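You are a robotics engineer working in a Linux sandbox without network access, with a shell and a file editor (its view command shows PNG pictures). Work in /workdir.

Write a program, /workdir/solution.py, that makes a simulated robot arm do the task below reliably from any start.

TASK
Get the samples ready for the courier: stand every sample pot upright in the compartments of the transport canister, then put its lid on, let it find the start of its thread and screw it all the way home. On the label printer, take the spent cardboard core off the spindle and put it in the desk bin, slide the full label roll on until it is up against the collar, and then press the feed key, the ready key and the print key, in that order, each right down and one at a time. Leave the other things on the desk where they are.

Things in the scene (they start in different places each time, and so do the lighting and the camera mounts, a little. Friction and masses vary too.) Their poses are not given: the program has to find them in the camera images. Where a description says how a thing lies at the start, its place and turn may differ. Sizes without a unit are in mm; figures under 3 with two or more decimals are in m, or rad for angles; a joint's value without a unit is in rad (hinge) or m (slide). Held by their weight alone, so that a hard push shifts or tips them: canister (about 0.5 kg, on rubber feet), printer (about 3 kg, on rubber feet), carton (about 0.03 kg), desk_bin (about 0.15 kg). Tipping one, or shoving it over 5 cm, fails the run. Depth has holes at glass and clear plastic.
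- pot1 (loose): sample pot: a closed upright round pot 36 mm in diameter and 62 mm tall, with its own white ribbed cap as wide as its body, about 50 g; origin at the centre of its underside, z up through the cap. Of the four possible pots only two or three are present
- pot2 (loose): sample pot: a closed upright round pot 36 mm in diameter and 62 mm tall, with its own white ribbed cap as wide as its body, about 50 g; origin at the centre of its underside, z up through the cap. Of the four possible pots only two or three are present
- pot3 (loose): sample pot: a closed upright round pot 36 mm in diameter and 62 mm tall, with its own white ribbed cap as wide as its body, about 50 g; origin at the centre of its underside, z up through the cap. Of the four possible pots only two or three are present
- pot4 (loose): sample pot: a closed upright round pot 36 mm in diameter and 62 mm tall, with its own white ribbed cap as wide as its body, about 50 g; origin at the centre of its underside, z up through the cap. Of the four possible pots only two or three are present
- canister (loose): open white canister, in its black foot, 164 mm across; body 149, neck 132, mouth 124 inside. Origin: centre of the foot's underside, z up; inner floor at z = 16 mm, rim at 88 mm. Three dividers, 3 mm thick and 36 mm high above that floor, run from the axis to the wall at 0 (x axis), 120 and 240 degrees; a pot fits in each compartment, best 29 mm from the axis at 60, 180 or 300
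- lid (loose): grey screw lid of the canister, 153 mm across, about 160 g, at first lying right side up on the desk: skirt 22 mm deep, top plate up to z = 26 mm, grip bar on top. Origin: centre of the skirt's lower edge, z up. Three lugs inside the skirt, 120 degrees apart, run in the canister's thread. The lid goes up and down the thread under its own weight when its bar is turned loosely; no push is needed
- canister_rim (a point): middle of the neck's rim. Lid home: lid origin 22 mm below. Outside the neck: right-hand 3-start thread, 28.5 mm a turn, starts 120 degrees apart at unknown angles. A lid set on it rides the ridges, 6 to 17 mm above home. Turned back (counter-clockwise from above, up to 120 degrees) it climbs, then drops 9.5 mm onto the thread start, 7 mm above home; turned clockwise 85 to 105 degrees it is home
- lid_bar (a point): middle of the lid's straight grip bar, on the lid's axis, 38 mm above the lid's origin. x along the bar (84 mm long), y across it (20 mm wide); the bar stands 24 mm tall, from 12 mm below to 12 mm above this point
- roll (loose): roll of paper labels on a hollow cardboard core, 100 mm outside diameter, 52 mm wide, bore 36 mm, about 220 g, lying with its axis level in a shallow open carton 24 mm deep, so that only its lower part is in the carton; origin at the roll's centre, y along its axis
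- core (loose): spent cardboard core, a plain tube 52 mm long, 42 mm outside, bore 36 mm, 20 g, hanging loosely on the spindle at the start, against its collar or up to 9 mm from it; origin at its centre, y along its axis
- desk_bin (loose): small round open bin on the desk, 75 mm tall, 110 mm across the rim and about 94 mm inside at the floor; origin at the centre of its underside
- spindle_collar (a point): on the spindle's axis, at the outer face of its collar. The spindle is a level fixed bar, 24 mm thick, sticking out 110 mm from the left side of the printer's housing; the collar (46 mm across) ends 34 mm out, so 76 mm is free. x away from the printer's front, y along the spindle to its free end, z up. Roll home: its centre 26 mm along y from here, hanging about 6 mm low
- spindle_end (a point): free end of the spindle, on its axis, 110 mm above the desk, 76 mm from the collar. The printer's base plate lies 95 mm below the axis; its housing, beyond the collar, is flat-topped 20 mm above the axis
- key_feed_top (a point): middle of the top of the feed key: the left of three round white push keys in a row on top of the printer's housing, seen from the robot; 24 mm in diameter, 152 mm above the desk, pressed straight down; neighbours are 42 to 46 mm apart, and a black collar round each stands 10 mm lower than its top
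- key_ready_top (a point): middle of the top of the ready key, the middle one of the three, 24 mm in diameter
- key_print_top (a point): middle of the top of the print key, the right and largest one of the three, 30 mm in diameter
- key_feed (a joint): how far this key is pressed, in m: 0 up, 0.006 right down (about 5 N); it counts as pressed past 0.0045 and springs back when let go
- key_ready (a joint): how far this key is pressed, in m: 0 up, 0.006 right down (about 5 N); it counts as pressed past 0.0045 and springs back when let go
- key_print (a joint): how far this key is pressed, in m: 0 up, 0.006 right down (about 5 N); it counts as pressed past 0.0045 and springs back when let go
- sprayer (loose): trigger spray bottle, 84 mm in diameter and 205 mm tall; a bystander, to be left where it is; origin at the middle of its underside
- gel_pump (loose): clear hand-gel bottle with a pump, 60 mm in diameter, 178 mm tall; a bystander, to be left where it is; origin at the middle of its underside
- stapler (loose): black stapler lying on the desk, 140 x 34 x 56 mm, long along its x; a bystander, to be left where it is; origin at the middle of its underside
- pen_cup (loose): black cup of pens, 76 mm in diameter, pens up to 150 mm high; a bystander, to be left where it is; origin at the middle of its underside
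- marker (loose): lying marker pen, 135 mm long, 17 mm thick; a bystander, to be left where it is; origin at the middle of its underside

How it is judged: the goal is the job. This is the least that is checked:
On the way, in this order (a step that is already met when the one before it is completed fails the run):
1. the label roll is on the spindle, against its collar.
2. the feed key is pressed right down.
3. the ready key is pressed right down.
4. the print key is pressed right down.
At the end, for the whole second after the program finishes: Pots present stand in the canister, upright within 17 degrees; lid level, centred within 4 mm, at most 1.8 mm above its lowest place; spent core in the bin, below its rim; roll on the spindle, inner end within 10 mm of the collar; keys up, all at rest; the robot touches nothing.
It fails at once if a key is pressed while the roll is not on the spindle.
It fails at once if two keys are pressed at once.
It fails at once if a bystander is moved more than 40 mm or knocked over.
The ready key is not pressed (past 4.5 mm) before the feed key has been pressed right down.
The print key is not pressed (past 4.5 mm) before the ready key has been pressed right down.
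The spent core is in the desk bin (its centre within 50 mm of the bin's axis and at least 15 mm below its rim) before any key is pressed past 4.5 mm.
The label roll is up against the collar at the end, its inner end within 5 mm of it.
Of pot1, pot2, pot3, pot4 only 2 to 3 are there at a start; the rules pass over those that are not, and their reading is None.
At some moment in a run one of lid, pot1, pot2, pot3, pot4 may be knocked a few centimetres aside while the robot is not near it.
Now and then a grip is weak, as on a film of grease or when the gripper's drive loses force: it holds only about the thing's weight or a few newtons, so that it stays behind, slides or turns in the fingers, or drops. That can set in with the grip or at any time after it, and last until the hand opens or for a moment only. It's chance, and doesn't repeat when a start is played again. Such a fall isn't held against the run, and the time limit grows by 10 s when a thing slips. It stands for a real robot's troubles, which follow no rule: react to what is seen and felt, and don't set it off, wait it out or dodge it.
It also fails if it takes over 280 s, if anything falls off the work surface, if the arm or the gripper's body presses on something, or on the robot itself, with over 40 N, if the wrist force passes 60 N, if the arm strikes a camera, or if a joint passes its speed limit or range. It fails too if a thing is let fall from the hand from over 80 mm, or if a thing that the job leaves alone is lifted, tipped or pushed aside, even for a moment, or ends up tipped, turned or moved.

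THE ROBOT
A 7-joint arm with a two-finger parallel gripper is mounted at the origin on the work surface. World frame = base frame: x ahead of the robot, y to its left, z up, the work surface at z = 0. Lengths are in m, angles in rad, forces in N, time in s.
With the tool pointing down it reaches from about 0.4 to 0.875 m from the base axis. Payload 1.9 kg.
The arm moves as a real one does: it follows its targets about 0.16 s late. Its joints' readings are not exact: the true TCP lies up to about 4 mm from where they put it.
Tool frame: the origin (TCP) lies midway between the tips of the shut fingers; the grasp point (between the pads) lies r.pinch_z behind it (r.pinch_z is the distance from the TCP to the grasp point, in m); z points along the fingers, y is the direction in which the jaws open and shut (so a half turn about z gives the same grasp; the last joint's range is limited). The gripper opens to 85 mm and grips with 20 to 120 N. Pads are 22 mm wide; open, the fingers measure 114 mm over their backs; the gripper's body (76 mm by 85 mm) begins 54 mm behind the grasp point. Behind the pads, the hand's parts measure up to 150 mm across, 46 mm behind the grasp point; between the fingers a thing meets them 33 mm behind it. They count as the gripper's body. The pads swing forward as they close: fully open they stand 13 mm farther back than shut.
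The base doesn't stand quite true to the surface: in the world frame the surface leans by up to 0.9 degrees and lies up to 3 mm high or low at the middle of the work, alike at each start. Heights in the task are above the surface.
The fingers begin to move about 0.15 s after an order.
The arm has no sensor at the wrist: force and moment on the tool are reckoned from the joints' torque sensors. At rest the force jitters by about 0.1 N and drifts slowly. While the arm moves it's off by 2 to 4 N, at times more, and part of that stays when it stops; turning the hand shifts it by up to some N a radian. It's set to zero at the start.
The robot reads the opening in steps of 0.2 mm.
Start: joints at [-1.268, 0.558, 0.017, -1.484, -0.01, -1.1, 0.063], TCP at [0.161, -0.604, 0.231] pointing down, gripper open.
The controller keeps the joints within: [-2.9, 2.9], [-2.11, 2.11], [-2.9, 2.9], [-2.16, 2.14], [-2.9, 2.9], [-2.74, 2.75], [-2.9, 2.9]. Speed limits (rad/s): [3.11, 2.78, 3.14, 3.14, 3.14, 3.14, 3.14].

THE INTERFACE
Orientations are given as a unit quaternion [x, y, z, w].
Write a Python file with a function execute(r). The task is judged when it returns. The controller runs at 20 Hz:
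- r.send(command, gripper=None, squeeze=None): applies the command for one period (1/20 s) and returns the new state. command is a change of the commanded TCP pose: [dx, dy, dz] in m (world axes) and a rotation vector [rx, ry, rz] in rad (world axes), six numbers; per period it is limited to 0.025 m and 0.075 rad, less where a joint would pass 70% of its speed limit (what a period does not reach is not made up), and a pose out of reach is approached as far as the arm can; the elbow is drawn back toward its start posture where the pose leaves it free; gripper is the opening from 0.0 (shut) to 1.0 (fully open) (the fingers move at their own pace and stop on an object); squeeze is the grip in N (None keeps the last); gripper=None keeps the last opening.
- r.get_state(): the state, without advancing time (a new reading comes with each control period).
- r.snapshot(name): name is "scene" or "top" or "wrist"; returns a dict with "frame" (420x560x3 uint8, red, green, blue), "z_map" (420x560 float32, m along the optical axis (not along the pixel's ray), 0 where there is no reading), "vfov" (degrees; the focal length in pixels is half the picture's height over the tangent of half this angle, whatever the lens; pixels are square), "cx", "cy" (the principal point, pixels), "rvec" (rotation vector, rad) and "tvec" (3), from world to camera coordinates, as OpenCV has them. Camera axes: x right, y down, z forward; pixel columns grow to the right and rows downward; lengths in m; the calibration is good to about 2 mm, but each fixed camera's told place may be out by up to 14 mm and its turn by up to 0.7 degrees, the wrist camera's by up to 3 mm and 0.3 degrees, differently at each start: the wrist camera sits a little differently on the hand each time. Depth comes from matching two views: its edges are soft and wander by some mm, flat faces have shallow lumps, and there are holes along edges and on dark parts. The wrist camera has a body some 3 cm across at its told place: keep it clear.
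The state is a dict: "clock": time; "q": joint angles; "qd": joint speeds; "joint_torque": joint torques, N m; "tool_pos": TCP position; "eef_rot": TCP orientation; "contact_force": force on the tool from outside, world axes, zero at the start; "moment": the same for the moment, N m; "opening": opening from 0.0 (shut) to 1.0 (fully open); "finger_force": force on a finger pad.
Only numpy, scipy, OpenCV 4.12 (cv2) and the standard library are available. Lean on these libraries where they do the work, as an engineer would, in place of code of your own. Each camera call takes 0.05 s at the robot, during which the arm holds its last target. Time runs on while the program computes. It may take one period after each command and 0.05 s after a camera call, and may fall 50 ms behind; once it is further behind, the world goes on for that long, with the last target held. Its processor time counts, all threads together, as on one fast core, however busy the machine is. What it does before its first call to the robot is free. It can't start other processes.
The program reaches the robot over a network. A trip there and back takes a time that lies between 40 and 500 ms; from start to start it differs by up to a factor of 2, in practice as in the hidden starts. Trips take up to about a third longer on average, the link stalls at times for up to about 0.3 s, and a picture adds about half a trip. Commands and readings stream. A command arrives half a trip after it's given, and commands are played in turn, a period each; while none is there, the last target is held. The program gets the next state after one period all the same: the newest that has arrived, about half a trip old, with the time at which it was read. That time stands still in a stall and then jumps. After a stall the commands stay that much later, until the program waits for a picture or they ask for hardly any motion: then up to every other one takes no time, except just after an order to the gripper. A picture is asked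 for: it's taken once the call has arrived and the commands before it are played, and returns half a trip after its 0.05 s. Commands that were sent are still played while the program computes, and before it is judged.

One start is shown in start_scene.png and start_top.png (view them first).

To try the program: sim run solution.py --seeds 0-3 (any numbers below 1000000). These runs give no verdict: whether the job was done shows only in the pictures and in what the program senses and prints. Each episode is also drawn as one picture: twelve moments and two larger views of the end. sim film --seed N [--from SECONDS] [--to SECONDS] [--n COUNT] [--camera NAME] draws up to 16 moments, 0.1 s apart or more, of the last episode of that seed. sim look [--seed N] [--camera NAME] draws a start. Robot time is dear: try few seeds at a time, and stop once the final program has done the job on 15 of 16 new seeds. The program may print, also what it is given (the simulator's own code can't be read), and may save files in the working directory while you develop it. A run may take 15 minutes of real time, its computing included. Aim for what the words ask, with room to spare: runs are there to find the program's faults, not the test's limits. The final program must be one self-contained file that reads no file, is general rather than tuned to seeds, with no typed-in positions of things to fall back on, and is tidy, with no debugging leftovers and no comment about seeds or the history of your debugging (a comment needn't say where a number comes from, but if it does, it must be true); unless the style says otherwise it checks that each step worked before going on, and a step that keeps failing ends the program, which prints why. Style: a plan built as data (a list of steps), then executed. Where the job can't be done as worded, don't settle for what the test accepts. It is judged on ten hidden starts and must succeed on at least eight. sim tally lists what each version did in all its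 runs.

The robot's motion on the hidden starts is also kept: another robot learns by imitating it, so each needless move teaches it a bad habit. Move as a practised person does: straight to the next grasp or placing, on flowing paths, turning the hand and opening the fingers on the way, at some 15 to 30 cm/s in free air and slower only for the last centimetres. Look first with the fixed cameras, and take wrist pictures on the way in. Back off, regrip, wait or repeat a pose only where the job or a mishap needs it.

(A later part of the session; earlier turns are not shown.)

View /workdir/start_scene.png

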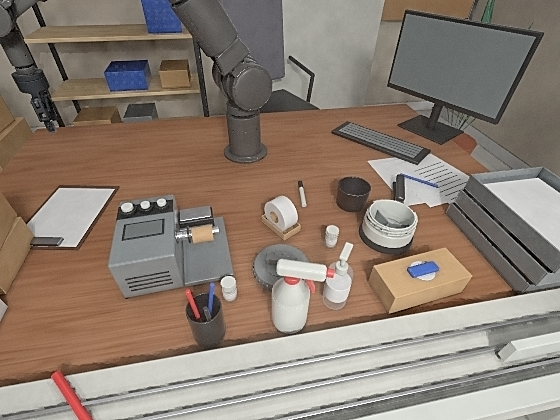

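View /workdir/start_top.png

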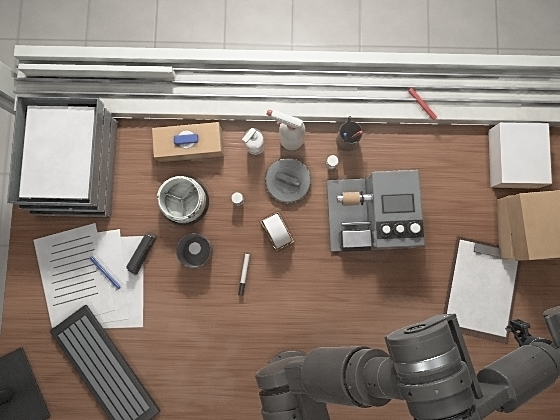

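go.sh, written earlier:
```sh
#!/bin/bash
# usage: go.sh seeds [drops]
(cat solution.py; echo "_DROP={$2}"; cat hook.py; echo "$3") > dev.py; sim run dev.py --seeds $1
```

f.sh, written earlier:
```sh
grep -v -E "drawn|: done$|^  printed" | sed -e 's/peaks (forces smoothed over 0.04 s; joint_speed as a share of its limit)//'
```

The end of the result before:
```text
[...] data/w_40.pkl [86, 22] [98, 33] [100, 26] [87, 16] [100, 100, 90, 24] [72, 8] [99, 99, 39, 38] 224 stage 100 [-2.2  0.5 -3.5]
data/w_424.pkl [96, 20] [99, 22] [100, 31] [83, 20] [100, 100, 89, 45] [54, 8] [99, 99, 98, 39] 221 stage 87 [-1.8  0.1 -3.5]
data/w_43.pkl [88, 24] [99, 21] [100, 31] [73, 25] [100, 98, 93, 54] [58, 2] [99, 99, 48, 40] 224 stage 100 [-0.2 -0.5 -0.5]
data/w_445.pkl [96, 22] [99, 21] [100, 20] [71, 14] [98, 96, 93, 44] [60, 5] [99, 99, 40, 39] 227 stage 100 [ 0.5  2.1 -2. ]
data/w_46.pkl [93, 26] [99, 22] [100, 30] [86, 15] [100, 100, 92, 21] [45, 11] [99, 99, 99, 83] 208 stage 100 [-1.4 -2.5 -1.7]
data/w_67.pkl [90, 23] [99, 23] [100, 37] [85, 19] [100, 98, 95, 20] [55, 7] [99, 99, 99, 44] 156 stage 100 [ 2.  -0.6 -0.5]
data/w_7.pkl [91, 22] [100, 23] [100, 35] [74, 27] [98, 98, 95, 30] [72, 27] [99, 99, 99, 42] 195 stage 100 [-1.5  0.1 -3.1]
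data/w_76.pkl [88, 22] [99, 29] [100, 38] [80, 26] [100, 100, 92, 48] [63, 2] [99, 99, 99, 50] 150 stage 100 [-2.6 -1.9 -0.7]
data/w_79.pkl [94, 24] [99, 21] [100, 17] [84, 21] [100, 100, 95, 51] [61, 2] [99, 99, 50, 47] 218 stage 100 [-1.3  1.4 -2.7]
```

```bash
cd /workdir && sed -n 1,520p solution.py
```

```bash
cd /workdir && cat go.sh f.sh hook.py m.py ed.py u.py; sim tally
```

```text
"""Pack the sample canister, then reload the label printer and start it.

The top camera gives the layout of the desk and a map of obstacles. The wrist camera,
calibrated on the fingertips, measures each thing on the way in. The job is a list of
steps (make_plan); each step checks its result and is tried again after a mishap.

A pose is [x, y, z, yaw, lean, cant]. Yaw is the heading of the tool's x axis (the camera's
side); lean and cant turn the tool about its y and x axes, and are 0 when it points down.
"""
from collections import namedtuple
from functools import partial
from itertools import chain, permutations

import cv2
import numpy as np
from scipy import ndimage
from scipy.optimize import least_squares
from scipy.spatial.distance import cdist
from scipy.spatial.transform import Rotation

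cv2.setNumThreads(1)

# Robot
PERIOD = 0.05
JAW_MAX = 0.085
SOFT_GRIP = 20
FREE_SPEED = 0.28
ACCELERATION = 0.6
TURN_RADIUS = 0.22          # path length that one radian of the hand's turn counts for
REACH = (0.425, 0.86)
HAND_LENGTH = 0.32  # from the wrist's centre to the TCP
WRIST_RANGE = 2.75          # usable turn of the last joint, either way
PAD_EDGE = (0.0112, -0.0181)  # tool x of an open pad's flat edge, and z where it ends

SOFT_EDGE = 0.001  # depth pictures show an edge this far inside its true place

# Things
POT_RADIUS, POT_HEIGHT, POT_GRIP = 0.018, 0.062, 0.040
CAN_FLOOR, CAN_RIM, CAN_NECK, SLOT_RADIUS = 0.016, 0.088, 0.064, 0.030
LID_RADIUS, LID_PLATE, LID_TOP, LID_GRIP = 0.0765, 0.026, 0.050, 0.033
BAR_LENGTH, BAR_WIDTH = 0.084, 0.020
LOOSE_JAW, LOOSE_PLAY = 0.034, 0.51  # jaws this wide turn this far before they meet the bar
LID_HOME = CAN_RIM - 0.022
THREAD_LEAD = 0.0285 / (2 * np.pi)
THREAD_FOUND, THREAD_CREST = 0.009, 0.0165  # lid heights above home: just after the drop, and just before
ROLL_RADIUS, ROLL_WIDTH, ROLL_GRIP, BORE_RADIUS = 0.050, 0.052, 0.026, 0.018
CORE_RADIUS, CORE_LENGTH, CORE_GRIP = 0.021, 0.052, 0.012
SPINDLE_HEIGHT, SPINDLE_RADIUS, SPINDLE_FREE, SAG = 0.110, 0.012, 0.076, 0.006
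COLLAR_OUT, HOUSING_TOP = 0.034, 0.130
KEY_TOP, KEY_TRAVEL = 0.152, 0.006
BIN_RIM, BIN_RADIUS = 0.075, 0.054
BASE_PLATE, CARTON_DEPTH = 0.015, 0.024
POT_JAW, TIGHT_JAW, LID_JAW, CORE_JAW, ROLL_JAW, WALL_JAW = 0.058, 0.048, 0.046, 0.064, 0.078, 0.054
SCREW_START = 0.2  # turn of the last joint that leaves room to turn the lid both ways
SLOT_LEAN, MAX_LEAN = 0.3, 1.05  # most the hand may lean inside the canister, and over the desk

# Height map of the desk
CELL = 0.003
MAP_ORIGIN = np.array([0.2, -0.6])
MAP_SHAPE = (240, 420)

TRIES = 5
ANY_TURN = np.radians(np.arange(0, 360, 10))
UP, LEAN = np.eye(6)[[2, 4]]


class Mishap(Exception):
    """A step did not go as it should."""


# ---------------------------------------------------------------- geometry

def norm(v):
    return np.linalg.norm(v, axis=-1)


def heading(angle):
    return np.array([np.cos(angle), np.sin(angle)])


def bearing(v):
    return np.arctan2(v[..., 1], v[..., 0])


def wrap(angle, period=2 * np.pi):
    return (angle + period / 2) % period - period / 2


def local(xy, origin, angle):
    """Coordinates along and across a heading."""
    d = xy[..., :2] - origin[:2]
    return d @ heading(angle), d @ heading(angle + np.pi / 2)


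def pose(xy, z, yaw, lean=0.0, cant=0.0):
    return np.array([xy[0], xy[1], z, yaw, lean, cant])


def orientation(p):
    return Rotation.from_euler("ZYX", [p[3], p[4], np.pi + p[5]])


def inward_tilt(xy):
    """Close to the base the elbow cannot fold further, so there the tool points slightly inward."""
    return Rotation.from_rotvec(max(REACH[0] - norm(xy[:2]), 0) / HAND_LENGTH * np.r_[heading(bearing(xy) + np.pi / 2), 0])


def shifted(p, offset):
    """A pose moved by an offset in its own tool frame."""
    return np.r_[p[:3] + orientation(p).apply(offset), p[3:]]


def backed(p, distance):
    return shifted(p, [0, 0, -distance])


def wrist_yaw(xy, yaw):
    """The same heading, counted so that the last joint turns least at this place."""
    return bearing(xy) + wrap(yaw - bearing(xy))


def fit_plane(points):
    """Coefficients of z = a x + b y + c, outliers left out."""
    for _ in range(4):
        rows = np.c_[points[:, :2], np.ones(len(points))]
        plane = np.linalg.lstsq(rows, points[:, 2], rcond=None)[0]
        error = points[:, 2] - rows @ plane
        points = points[np.abs(error) <= 2.3 * error.std()]
    return plane


def robust_fit(residual, start):
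    return least_squares(residual, start, loss="cauchy", f_scale=0.0015, x_scale=0.01, max_nfev=40)


def thin(points, count=600):
    return points[::len(points) // count + 1]


def fit_circle(points, radius, start):
    points = thin(points)
    return robust_fit(lambda c: norm(points - c) - radius, start).x


def corner_distance(a, b):
    """Signed distance from a square corner, given those from its two faces."""
    return np.sqrt(np.maximum(a, 0) ** 2 + np.maximum(b, 0) ** 2) + np.minimum(np.maximum(a, b), 0)


def cylinder_distance(points, centre, axis, radius, length):
    """Signed distance of points from a cylinder's surface."""
    along = (points - centre) @ axis
    return corner_distance(norm(points - centre - along[:, None] * axis) - radius, np.abs(along) - length / 2)


def fit_cylinder(points, radius, length, centre, axis):
    """Refine a cylinder's centre and axis; also gives the share of the points that lie on it."""
    points, axis = thin(points), axis / norm(axis)
    sideways = np.linalg.svd(axis[None])[2][1:]

    def model(x):
        direction = axis + x[3:] @ sideways / radius
        return centre + x[:3], direction / norm(direction)

    fit = robust_fit(lambda x: cylinder_distance(points, *model(x), radius, length), np.zeros(5))
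    return *model(fit.x), np.mean(np.abs(fit.fun) < 0.0025)


def outline(points):
    """Centre, length, width and heading of the flat outline of some points."""
    hull = cv2.convexHull((points[:, :2] * 1000).astype(np.float32))
    centre, (a, b), angle = cv2.minAreaRect(hull)
    m = cv2.moments(hull)
    if m["m00"] > 0:
        centre = m["m10"] / m["m00"], m["m01"] / m["m00"]
    return np.array(centre) / 1000, max(a, b) / 1000, min(a, b) / 1000, np.radians(angle + 90 * (b > a))


def long_axis(xy):
    return bearing(np.linalg.eigh(np.cov(xy.T))[1][:, 1])


def enough(points, count, what):
    if len(points) < count:
        raise Mishap(f"cannot see {what}")
    return points


# ---------------------------------------------------------------- pictures

def map_cells(points):
    """The map cell of each point, and whether it lies on the map."""
    cells = np.floor((points[:, :2] - MAP_ORIGIN) / CELL).astype(int)
    return cells, ((cells >= 0) & (cells < MAP_SHAPE)).all(axis=1)


def regions(mask, least):
    """The connected parts of a mask that have at least so many pixels, specks removed."""
    mask = cv2.morphologyEx(mask.astype(np.uint8), cv2.MORPH_OPEN, np.ones((3, 3), np.uint8))
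    count, labels, stats, _ = cv2.connectedComponentsWithStats(mask)
    return [labels == i for i in range(1, count) if stats[i, cv2.CC_STAT_AREA] >= least]


class View:
    """A picture as world points, with their height above the desk."""

    def __init__(self, shot, mount=None):
        depth = cv2.medianBlur(shot["z_map"], 3)
        focal = depth.shape[0] / 2 / np.tan(np.radians(shot["vfov"]) / 2)
        self.axes = Rotation.from_rotvec(shot["rvec"]).as_matrix().T
        self.eye = -self.axes @ shot["tvec"]
        v, u = np.indices(depth.shape, dtype=np.float32)
        self.rays = np.dstack([(u - shot["cx"]) / focal, (v - shot["cy"]) / focal, np.ones_like(u)]).astype(np.float32)
        seen = self.rays * depth[..., None]
        self.valid = depth > 0
        self.smooth = self.valid & (cv2.morphologyEx(depth, cv2.MORPH_GRADIENT, np.ones((3, 3), np.uint8)) < 0.007)
        if mount is not None:
            self.eye += self.axes @ mount.axes.T @ (mount.true - mount.told)
            self.in_tool = cv2.transform(seen, np.c_[mount.axes, mount.true])
            self.free = self.smooth & (self.in_tool[..., 2] > 0.006)
        self.points = cv2.transform(seen, np.c_[self.axes, self.eye])
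        _, self.saturation, self.value = cv2.split(cv2.cvtColor(shot["frame"], cv2.COLOR_RGB2HSV))
        sample = self.points[::5, ::5][self.valid[::5, ::5]]
        if mount is None:
            sample = sample[map_cells(sample)[1]]
            sample = sample[np.abs(sample[:, 2] - np.percentile(sample[:, 2], 35)) < 0.014]
        else:
            sample = sample[np.abs(sample[:, 2]) < 0.009]
        self.plane = fit_plane(sample) if len(sample) > 100 else np.zeros(3)
        self.height = self.points[..., 2] - self.desk(self.points)
        self.grey = self.saturation < 70
        self.brown = (self.saturation > 55) & (self.value > 50)

    def desk(self, xy):
        return xy[..., 0] * self.plane[0] + xy[..., 1] * self.plane[1] + self.plane[2]

    def band(self, low, high):
        return self.valid & (self.height > low) & (self.height < high)

    def around(self, mask, xy, radius):
        points = self.points[mask]
        return points[norm(points[:, :2] - xy) < radius]

    def blobs(self, mask, least=60):
        return [self.points[region] for region in regions(mask, least)]


Mount = namedtuple("Mount", "axes told true")


def calibrate_wrist(shot, state):
    """Where the camera really sits on the hand, from a picture of the open pads."""
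    view = View(shot)
    tool = Rotation.from_quat(state["eef_rot"]).as_matrix()
    told = (view.eye - state["tool_pos"]) @ tool
    x, y, z = ((view.points[view.valid & (view.height > 0.15)] - state["tool_pos"]) @ tool).T
    pads = (z < -0.02) & (z > -0.042)
    faces = pads & (np.abs(x) < 0.006)
    dy = np.mean([np.median(enough(y[faces & (side * y > 0)], 20, "the pads")) for side in (-1, 1)])
    edges = np.abs(np.abs(y - dy) - JAW_MAX / 2 - 0.004) < 0.002
    edge_x = np.median(enough(x[pads & edges & (x > 0.005)], 20, "the pads"))
    edges &= (np.abs(x - edge_x) < 0.0015) & (z > -0.03) & (z < 0)
    edge_z = np.percentile(enough(z[edges], 20, "the pads"), 97)
    error = np.clip([edge_x - PAD_EDGE[0], dy, edge_z - PAD_EDGE[1]], -0.0035, 0.0035)
    return Mount(tool.T @ view.axes, told, told - error)


class DeskMap:
    """The top camera's picture, redrawn as a plan of the desk."""

    def __init__(self, view):
        cells, inside = map_cells(view.points[view.valid])
        order = np.argsort(view.height[view.valid][inside])
        index = tuple(cells[inside][order].T)
        self.seen = np.zeros(MAP_SHAPE, bool)
        self.seen[index] = True
        nearest = tuple(ndimage.distance_transform_edt(~self.seen, return_distances=False, return_indices=True))

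        def layer(image):
            grid = np.zeros(MAP_SHAPE, np.float32)
            grid[index] = image[view.valid][inside][order]
            return grid[nearest]

        self.height, self.saturation, self.value = layer(view.height), layer(view.saturation), layer(view.value)
        self.white = (self.saturation < 55) & (self.value > 115)
        self.xy = (np.moveaxis(np.indices(MAP_SHAPE), 0, -1) + 0.5) * CELL + MAP_ORIGIN
        # Clear plastic gives no depth: take large holes to be as tall as the gel bottle's body.
        holes = cv2.morphologyEx((~view.valid).astype(np.uint8), cv2.MORPH_OPEN, np.ones((4, 4), np.uint8))
        rays = view.rays[(holes > 0) & (view.value > 110)] @ view.axes.T
        self.clear = view.eye + rays * (0.135 - view.eye[2]) / rays[:, 2:]

    def band(self, low, high):
        return (self.height > low) & (self.height < high)

    def around(self, mask, xy, radius):
        cells = self.xy[mask]
        return cells[norm(cells - xy) < radius]

    def find(self, rings, least, count=1):
        """Best places for a round pattern, given as (mask, inner radius, outer radius) rings."""
        score = np.ones(MAP_SHAPE, np.float32)
        for mask, inner, outer in rings:
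            n = int(outer / CELL) + 1
            radius = np.hypot(*np.mgrid[-n:n + 1, -n:n + 1]) * CELL
            kernel = ((radius >= inner) & (radius <= outer)).astype(np.float32)
            score *= cv2.filter2D(mask.astype(np.float32), -1, kernel / kernel.sum(), borderType=cv2.BORDER_CONSTANT)
        places = []
        while len(places) < count and score.max() > least:
            near = norm(self.xy - self.xy.reshape(-1, 2)[score.argmax()]) < 0.028
            places.append(self.xy[near & (score > 0.95 * score.max())].mean(axis=0))
            score[near] = 0
        return places

    def find_one(self, what, rings, least):
        return enough(self.find(rings, least), 1, what)[0]

    def canister(self):
        xy = self.find_one("the canister", [(self.band(0.055, 0.1) & (self.saturation < 60), 0.06, 0.07),
                                            (self.band(0.006, 0.05), 0, 0.048)], 0.45)
        d = self.xy - xy
        inside = np.abs(norm(d) - 0.028) < 0.015
        relief = self.height[inside] - self.height[inside].mean()
        return xy, np.angle(np.sum(relief * np.exp(3j * bearing(d[inside])))) / 3

    def lid(self):
        xy = self.find_one("the lid", [(self.band(0.016, 0.036) & (self.saturation < 60), 0.046, 0.07),
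                                       (self.band(0.016, 0.06), 0, 0.046), (self.height < 0.014, 0.084, 0.092)], 0.5)
        return xy, long_axis(enough(self.around(self.height > 0.037, xy, 0.045), 10, "the lid's bar"))

    def bin(self):
        return self.find_one("the bin", [(self.band(0.025, 0.085), 0.048, 0.056), (self.height < 0.02, 0, 0.04),
                                         (self.value < 100, 0.025, 0.05)], 0.35)

    def roll(self):
        xy = self.find_one("the roll", [(self.band(0.08, 0.112) & self.white, 0, 0.02),
                                        (self.height < 0.115, 0, 0.05), (self.height < 0.05, 0.062, 0.07)], 0.55)
        return xy, long_axis(self.around(self.band(0.06, 0.112) & self.white, xy, 0.058))

    def pots(self, others):
        caps = self.band(0.04, 0.075) & self.white
        for xy, radius in others:
            caps &= norm(self.xy - xy) > radius
        return self.find([(caps, 0, 0.013), (self.height < 0.035, 0.026, 0.034), (self.height < 0.08, 0, 0.024)], 0.72, 3)

    def keys(self):
        keys = self.find([(self.band(0.138, 0.165) & self.white, 0, 0.009),
                          (self.band(0.12, 0.16) & (self.value < 110), 0.016, 0.022)], 0.5, 3)
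        return np.array(sorted(enough(keys, 3, "the keys"), key=lambda xy: -xy[1]))

    def core(self, feed_key):
        card = self.band(0.105, 0.135) & (self.saturation > 55) & (self.value > 90) & (norm(self.xy - feed_key) < 0.19)
        return self.find_one("the core", [(card, 0, 0.016), (self.height < 0.04, 0.03, 0.04)], 0.15)

    def obstacles(self):
        """Points (x, y, height) on whatever stands on the desk, the arm left out."""
        arm = ndimage.maximum_filter(self.height, 17) > 0.26
        height = ndimage.maximum_filter(np.where(self.seen & ~arm, self.height, 0), 2)[1::2, 1::2]
        points = np.dstack([self.xy[1::2, 1::2] - CELL / 2, height])[height > 0.012]
        return np.vstack([points, self.clear[::2]])

    def offset_to(self, view, mask):
        """The shift that lays this map over a wrist picture."""
        reach = 13
        cells, inside = map_cells(view.points[mask][::3])
        grid = np.full(MAP_SHAPE, -1, np.float32)
        np.maximum.at(grid, tuple(cells[inside].T), view.height[mask][::3][inside].astype(np.float32))
        grid = grid[reach:-reach, reach:-reach]
        j, i, cols, rows = cv2.boundingRect((grid > -1).astype(np.uint8))
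        patch = grid[i:i + rows, j:j + cols]
        window = self.height[i:i + rows + 2 * reach, j:j + cols + 2 * reach]
        misfit = cv2.matchTemplate(window.clip(0, 0.05), patch.clip(0, 0.05), cv2.TM_SQDIFF,
                                   mask=(patch > -1).astype(np.float32))
        return (reach - np.array(np.unravel_index(misfit.argmin(), misfit.shape))) * CELL


# ---------------------------------------------------------------- wrist measurements

def standing_pots(view, floor=0.0):
    """Centres of the caps of the pots that stand on a floor at this height."""
    top = floor + POT_HEIGHT
    caps = map(outline, view.blobs(view.band(top - 0.004, top + 0.005) & view.grey))
    return [xy for xy, length, width, _ in caps if width > 0.029 and length < 0.043]


def fallen_pots(view):
    """Centre and axis (toward the cap) of each toppled pot.

    From the bottom up a pot shows a clear band, its label, a clear band and its cap.
    The clear bands are holes in the depth, and the cap follows the label at their spacing.
    """
    holes = [np.argwhere(hole) for hole in regions(~view.valid & view.grey & (view.value > 70), 150)]
    pots = []
    for lower, upper in permutations(holes, 2):
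        spacing = np.round(upper.mean(axis=0) - lower.mean(axis=0)).astype(int)
        if not 20 < norm(spacing) < 80:
            continue
        label = np.zeros(view.valid.shape, np.uint8)
        cv2.fillConvexPoly(label, cv2.convexHull(np.vstack([lower, upper])[:, ::-1].astype(np.int32)), 1)
        label = cv2.erode(label * view.smooth, np.ones((5, 5), np.uint8)) > 0
        cap = view.points[np.roll(label, spacing, (0, 1)) & view.free]
        label = view.points[label]
        if min(len(label), len(cap)) < 100:
            continue
        middle, axis = label.mean(axis=0), cap.mean(axis=0) - label.mean(axis=0)
        if abs(norm(axis) - 0.031) > 0.008:
            continue
        inward = (middle - view.eye) / norm(middle - view.eye)
        centre, axis, share = fit_cylinder(np.vstack([label, cap]), POT_RADIUS, 0.1, middle + 0.015 * inward + axis / 2, axis)
        if share > 0.85 and axis[2] < 0.96:
            pots.append((centre + axis * ((middle - centre) @ axis + 0.008), axis))
    return pots


def cylinders(view, mask, radius, length, least):
    """Centre and axis of each cylinder of this size, lying or standing, among the masked pixels."""
    found = []
    for region in regions(ndimage.binary_closing(mask, iterations=3), least):
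        points = view.points[region & mask]
        xy, extent, width, angle = outline(points)
        if extent > np.hypot(2 * radius, length) + 0.03 or width < 0.7 * min(2 * radius, length):
            continue
        top, fits = np.percentile(points[:, 2], 98), []
        for drop, axis in ((radius, [*heading(angle + np.pi / 2), 0]), (radius, [*heading(angle), 0]), (length / 2, UP[:3])):
            fits.append(fit_cylinder(points, radius, length, np.r_[xy, top - drop], np.array(axis)))
            if fits[-1][2] > 0.97:
                break
        centre, axis, share = max(fits, key=lambda fit: fit[2])
        if share > 0.7:
            found.append((centre, axis))
    return found


def measure_rim(view, guess):
    rim = view.around(view.band(CAN_RIM - 0.003, CAN_RIM + 0.004), guess, 0.095)
    return fit_circle(enough(rim, 200, "the canister")[:, :2], CAN_NECK, guess)


def measure_divider(view, axis):
    spokes = view.around(view.band(0.04, 0.055), axis, 0.052)[:, :2] - axis
    spokes = thin(enough(spokes[norm(spokes) > 0.012], 40, "the dividers"))
    angles = np.radians(np.arange(0, 120, 0.5))
    gaps = norm(spokes) * wrap(bearing(spokes) - angles[:, None], 2 * np.pi / 3)
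    return angles[np.exp(-(gaps / 0.0025) ** 2).sum(axis=1).argmax()]


def measure_lid(view):
    """The lid's origin, its plate's axes and the bar's heading in them; None if it is not in view."""
    mask = view.free & view.grey & (view.height > 0.012)
    grid, ok = view.points[::12, ::12], mask[::12, ::12]
    ok = ok[:-2, :-2] & ok[2:, :-2] & ok[:-2, 2:]
    seeds = grid[:-2, :-2][ok]
    normals = np.cross(grid[2:, :-2][ok] - seeds, grid[:-2, 2:][ok] - seeds)
    normals /= norm(normals)[:, None]
    seeds, normals = seeds[normals[:, 2] > 0.6], normals[normals[:, 2] > 0.6]
    support = (np.abs(normals @ seeds.T - np.sum(normals * seeds, axis=1)[:, None]) < 0.002) & (cdist(seeds, seeds) < 0.15)
    for _ in range(6):
        if support.sum(axis=1).max(initial=0) < 15:
            break
        members = support[support.sum(axis=1).argmax()].copy()
        support[:, members] = False
        a, b, c = fit_plane(seeds[members])
        frame = Rotation.align_vectors([[-a, -b, 1]], [UP[:3]])[0].as_matrix()
        above = view.points @ frame[:, 2].astype(np.float32) - c * frame[2, 2]
        for points in view.blobs(mask & (np.abs(above - (LID_TOP - LID_PLATE)) < 0.004), 300):
            points = points @ frame
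            xy, length, width, angle = outline(points)
            if abs(length - BAR_LENGTH) < 0.007 and abs(width - BAR_WIDTH) < 0.006:
                return frame @ np.r_[xy, np.median(points[:, 2]) - LID_TOP], frame, angle
    return None


def measure_plate(view, xy):
    """How far a lid on the canister stands above home, and its tilt."""
    mask = view.band(CAN_RIM, CAN_RIM + 0.04) & (view.in_tool[..., 0] > 0.016) & view.smooth
    points = view.points[mask]
    plane = fit_plane(thin(enough(points[np.abs(norm(points[:, :2] - xy) - 0.06) < 0.009], 200, "the lid"), 3000))
    return plane[:2] @ xy + plane[2] - view.desk(xy) - LID_HOME - LID_PLATE, norm(plane[:2] - view.plane[:2])


def measure_bar(view, xy, angle, start, end):
    """The point on the spindle's axis beside xy, from its bare stretch between start and end."""
    bar = view.around(view.band(SPINDLE_HEIGHT + 0.002, SPINDLE_HEIGHT + 0.016) & view.smooth, xy, 0.085)
    along, across = local(bar, xy, angle)
    section = np.c_[across, bar[:, 2]][(along > start) & (along < end) & (np.abs(across) < 0.03)]
    enough(section, 30, "the spindle")
    across, z = fit_circle(section, SPINDLE_RADIUS, [np.median(section[:, 0]), view.desk(xy) + SPINDLE_HEIGHT])
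    return np.r_[xy + across * heading(angle + np.pi / 2), z]


def measure_spindle(view, guess, angle):
    """Centre of the collar's face and the spindle's heading, from rough values of both."""
    along, across = local(view.points[view.band(HOUSING_TOP - 0.003, HOUSING_TOP + 0.004)], guess, angle)
    near = np.abs(along + COLLAR_OUT) < 0.024
    along, across, edge = along[near], across[near], []
    for middle in np.arange(-0.12, 0.075, 0.004):
        strip = along[np.abs(across - middle) < 0.002]
        if abs(middle) > 0.022 and len(strip) > 20:
            edge.append((middle, np.sort(strip)[-3] + SOFT_EDGE))
    edge = np.array(enough(edge, 6, "the printer's side"))
    side, slope = robust_fit(lambda c: c[0] + c[1] * edge[:, 0] - edge[:, 1], [np.median(edge[:, 1]), 0]).x
    xy, angle = guess[:2] + (side + COLLAR_OUT) * heading(angle), angle - np.arctan(slope)
    return measure_bar(view, xy, angle, -0.026, -0.01), angle


def between_jaws(view, half_width, depth):
    """Tool-frame points seen in a slice between the jaws, down to a depth past the TCP."""
    points = view.in_tool[view.smooth & view.grey & (np.abs(view.in_tool[..., 1]) < half_width)]
    points = points[(points[:, 2] > -0.045) & (points[:, 2] < depth) & (np.abs(points[:, 0]) < 0.08)]
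    return enough(points, 150, "anything between the fingers")


def held_pot(view, lean):
    """The held pot's origin in the tool frame, and the lean that stands it upright."""
    points = between_jaws(view, 0.012, 0.045)
    top = np.percentile(points[:, 2], 10)
    centre, down, _ = fit_cylinder(points, POT_RADIUS, POT_HEIGHT, np.array([0.02 * lean, 0, top + POT_HEIGHT / 2]), np.array([lean, 0, 1]))
    return (centre + down * POT_HEIGHT / 2) * [1, 0, 1], np.clip(np.arcsin(down[0]), -0.4, 0.4) * (abs(down[0]) > 0.05)


def held_lid(view):
```

```text
#!/bin/bash
# usage: go.sh seeds [drops]
(cat solution.py; echo "_DROP={$2}"; cat hook.py; echo "$3") > dev.py; sim run dev.py --seeds $1
grep -v -E "drawn|: done$|^  printed" | sed -e 's/peaks (forces smoothed over 0.04 s; joint_speed as a share of its limit)//'

import pickle as _pk, traceback as _tb
np.set_printoptions(precision=4,suppress=True,linewidth=160)
_exec=execute
class _Spy:
    def __init__(s,r): s.r=r; s.pinch_z=r.pinch_z; s.log=[]; s.shots=[]; s.p=r.get_state()['tool_pos'].copy(); s.n=0; s.t0=None; s.until=-1; s.was=False
    def get_state(s): return s.r.get_state()
    def send(s,c,g=None,q=None):
        st=s.r.get_state(); hold=g==0 and st['finger_force']>5 and st['opening']>.1
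        if hold and not s.was: s.n+=1; s.t0=len(s.log); s.was=True
        if g>0: s.was=False
        if s.was and s.n in _DROP and len(s.log)-s.t0==int(_DROP[s.n]*20): s.until=len(s.log)+7; s.g=min(1,st['opening']+.08); print("   [test drop]",round(st["clock"],1))
        if len(s.log)<s.until: g=s.g
        st=s.r.send(c,g,q); s.p=s.p+c[:3]; s.log.append((s.p,g,st)); return st
    def snapshot(s,n):
        d=s.r.snapshot(n); s.shots.append((n,d,s.r.get_state())); return d
def execute(r):
    s=_Spy(r)
    try: _exec(s)
    except Exception: print(_tb.format_exc())
    finally:
        k='%04d'%(int(abs(s.shots[0][1]['tvec'].sum())*1e7)%10000); print('rec',k)
        _pk.dump((s.log,s.shots),open('data/r%s.pkl'%k,'wb'))
        w=[];prev=0
        for p,g,st in s.log:
            if g==0 and st['opening']>.15 and abs(st['opening']-prev)<.004 and 0<st['finger_force']<12: w.append((round(st['clock'],2),round(st['finger_force'],1),int(st['tool_pos'][2]*1e3)))
            prev=st['opening']
        if w: print('weak',len(w),w[::max(1,len(w)//8)])
def _wrapf(n):
    f=globals()[n]
    def g(*a,**k):
        o=f(*a,**k); print('     ',n,*[np.round(x,4) for x in (o if isinstance(o,tuple) else (o,))]); return o
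    globals()[n]=g
for _n in (): _wrapf(_n)
from u import *
from solution import *
import solution,glob,inspect,textwrap
src=textwrap.dedent(inspect.getsource(DeskMap.find)).replace("    places = []\n","    places = [];s2=score.copy();o=[]\n    for _ in range(count+1):\n        o.append(int(100*s2.max()));s2[norm(self.xy - self.xy.reshape(-1, 2)[s2.argmax()])<(.028 if count>1 else .05)]=0\n    print(o,end=' ')\n")
exec(src,solution.__dict__);DeskMap.find=solution.find
class F:
    def __init__(s,d): s.d=d
    def snapshot(s,n): return s.d[n]
    def get_state(s): return s.d['state']
print('can45 lid50 roll55 bin35 keys50 core15 pots72')
for i in sorted(glob.glob('data/w_*')):
    sh=pickle.load(open(i,'rb'))[1];d=dict(top=sh[0][1],wrist=sh[1][1],state=sh[1][2]);print(i,end=' ');j=Job(F(d))
    V=[int(j.map.value[tuple(map_cells((p-j.map_offset)[None])[0][0])]) for p in j.pots]
    ready=j.on_spindle(.11,.026,j.spindle-np.pi/2);T=Obstacles(j.room.points[(local(j.room.points,j.collar,j.spindle)[0]>.095)&(j.room.points[:,2]>.115)])
    print(min(V),'stage',round(T.clearance(ready,hand_boxes(.052,(0,.05,.026,-.076,0)))*1e3),((j.arm.mount.true-j.arm.mount.told)*1e3).round(1))
def rep(*pairs,f='/workdir/solution.py'):
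    s=open(f).read()
    for a,b in zip(pairs[::2],pairs[1::2]):
        assert a in s,a
        s=s.replace(a,b)
    open(f,'w').write(s)
def between(a,b,new,f='/workdir/solution.py'):
    s=open(f).read();i=s.index(a);j=s.index(b,i)
    open(f,'w').write(s[:i]+new+s[j:])
import pickle,numpy as np,cv2
from scipy.spatial.transform import Rotation as Rot
np.set_printoptions(precision=4,suppress=True,linewidth=160)
def cloud(s):
    z=s['z_map'];f=210/np.tan(np.radians(s['vfov'])/2)
    v,u=np.mgrid[:420,:560]
    P=np.stack([(u-s['cx'])/f*z,(v-s['cy'])/f*z,z],-1)
    R=Rot.from_rotvec(s['rvec']).as_matrix()
    return (P-s['tvec'])@R
def col(h,ok,lo=-.01,hi=.16):
    im=cv2.applyColorMap(np.clip((h-lo)/(hi-lo)*255,0,255).astype(np.uint8),cv2.COLORMAP_TURBO); im[~ok]=0; return im
def load(k): return pickle.load(open(f'data/r{k}.pkl','rb'))
def sheet(k,t0=0,t1=999,depth=False,out='pics/a.png'):
    ims=[]
    for i,(n,s,st) in enumerate(load(k)[1]):
        if t0<=st['clock']<=t1:
            im=s['frame'][...,::-1].copy();cv2.putText(im,'%d %.1f'%(i,st['clock']),(5,25),0,.8,(0,255,255),2);ims.append(im)
            if depth: ims.append(col(cloud(s)[...,2],s['z_map']>0))
    ims=ims[:24];w=4 if len(ims)>6 else min(3,len(ims))
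    while len(ims)%w: ims.append(ims[0]*0)
    im=np.vstack([np.hstack(ims[i:i+w]) for i in range(0,len(ims),w)]);f=min(1,1600/im.shape[1])
    cv2.imwrite(out,cv2.resize(im,None,fx=f,fy=f,interpolation=cv2.INTER_AREA))
def trace(k,t0,t1,step=1):
    for p,g,s in [l for l in load(k)[0] if t0<=l[2]['clock']<=t1][::step]:
        x=Rot.from_quat(s['eef_rot']).apply([1,0,0])
        print('%.2f'%s['clock'],(p*1e3).round(1),((s['tool_pos']-p)*1e3).round(1),'yaw %.0f'%np.degrees(np.arctan2(x[1],x[0])),'F',s['contact_force'].round(1),'Mz %.2f'%s['moment'][2],'g %.0f %.1f %.0f'%(g*85,s['opening']*85,s['finger_force']))
def views(k):
    import solution as S
    sh=load(k)[1];m=S.calibrate_wrist(sh[1][1],sh[1][2])
    return m,[S.View(s,m if n=='wrist' else None) for n,s,st in sh]
def peaks(k,th=18):
    L=load(k)[0];F=np.array([np.linalg.norm(l[2]['contact_force']) for l in L])
    from scipy.signal import find_peaks
    print(k,[(round(L[i][2]['clock'],1),int(F[i])) for i in find_peaks(F,height=th,distance=15)[0]])
class Fake:
    def __init__(s,k): s.sh=load(k)[1];s.i=-1
    def snapshot(s,n): s.i+=1;return s.sh[s.i][1]
    def get_state(s): return s.sh[max(s.i,0)][2]
def job_at(k,i):
    import solution as S
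    f=Fake(k);j=S.Job(f);j.look();f.i=i-1;v=j.look();j.arm.state=f.get_state();j.arm.pose=j.arm.measured;return j,v
versions 1-9: 64 runs
version 10, dev.py: 4 runs, on seeds 3-5,7; peak wrist force 37 N, highest fall 66 mm, largest shift of a thing to be left alone 0 mm
version 11, dev.py: 4 runs, on seeds 5,8,11-12; peak wrist force 0 N, highest fall 0 mm, largest shift of a thing to be left alone 0 mm
version 12, dev.py: 4 runs, on seeds 1,6-7,9; peak wrist force 21 N, highest fall 160 mm, largest shift of a thing to be left alone 1 mm
version 13, dev.py: 4 runs, on seeds 5,8,11-12; peak wrist force 48 N, highest fall 54 mm, largest shift of a thing to be left alone 0 mm
version 14, dev.py: 4 runs, on seeds 0,2,6,13; peak wrist force 18 N, highest fall 88 mm, largest shift of a thing to be left alone 1 mm
version 15, dev.py: 1 runs, on seeds 11; peak wrist force 31 N, highest fall 62 mm, largest shift of a thing to be left alone 9 mm
version 16, dev.py: 3 runs, on seeds 2,5,13; peak wrist force 24 N, highest fall 42 mm, largest shift of a thing to be left alone 0 mm
version 17, dev.py: 2 runs, on seeds 2,13; peak wrist force 43 N, highest fall 47 mm, largest shift of a thing to be left alone 1 mm
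version 18, dev.py: 1 runs, on seeds 13; peak wrist force 13 N, highest fall 77 mm, largest shift of a thing to be left alone 0 mm
version 19, dev.py: 8 runs, on seeds 20-27; peak wrist force 30 N, highest fall 15 mm, largest shift of a thing to be left alone 1 mm
version 20, dev.py: 2 runs, on seeds 5,13; peak wrist force 24 N, highest fall 25 mm, largest shift of a thing to be left alone 1 mm
version 21, dev.py: 2 runs, on seeds 5,13; peak wrist force 41 N, highest fall 11 mm, largest shift of a thing to be left alone 0 mm
The program as it stands hasn't run.
```

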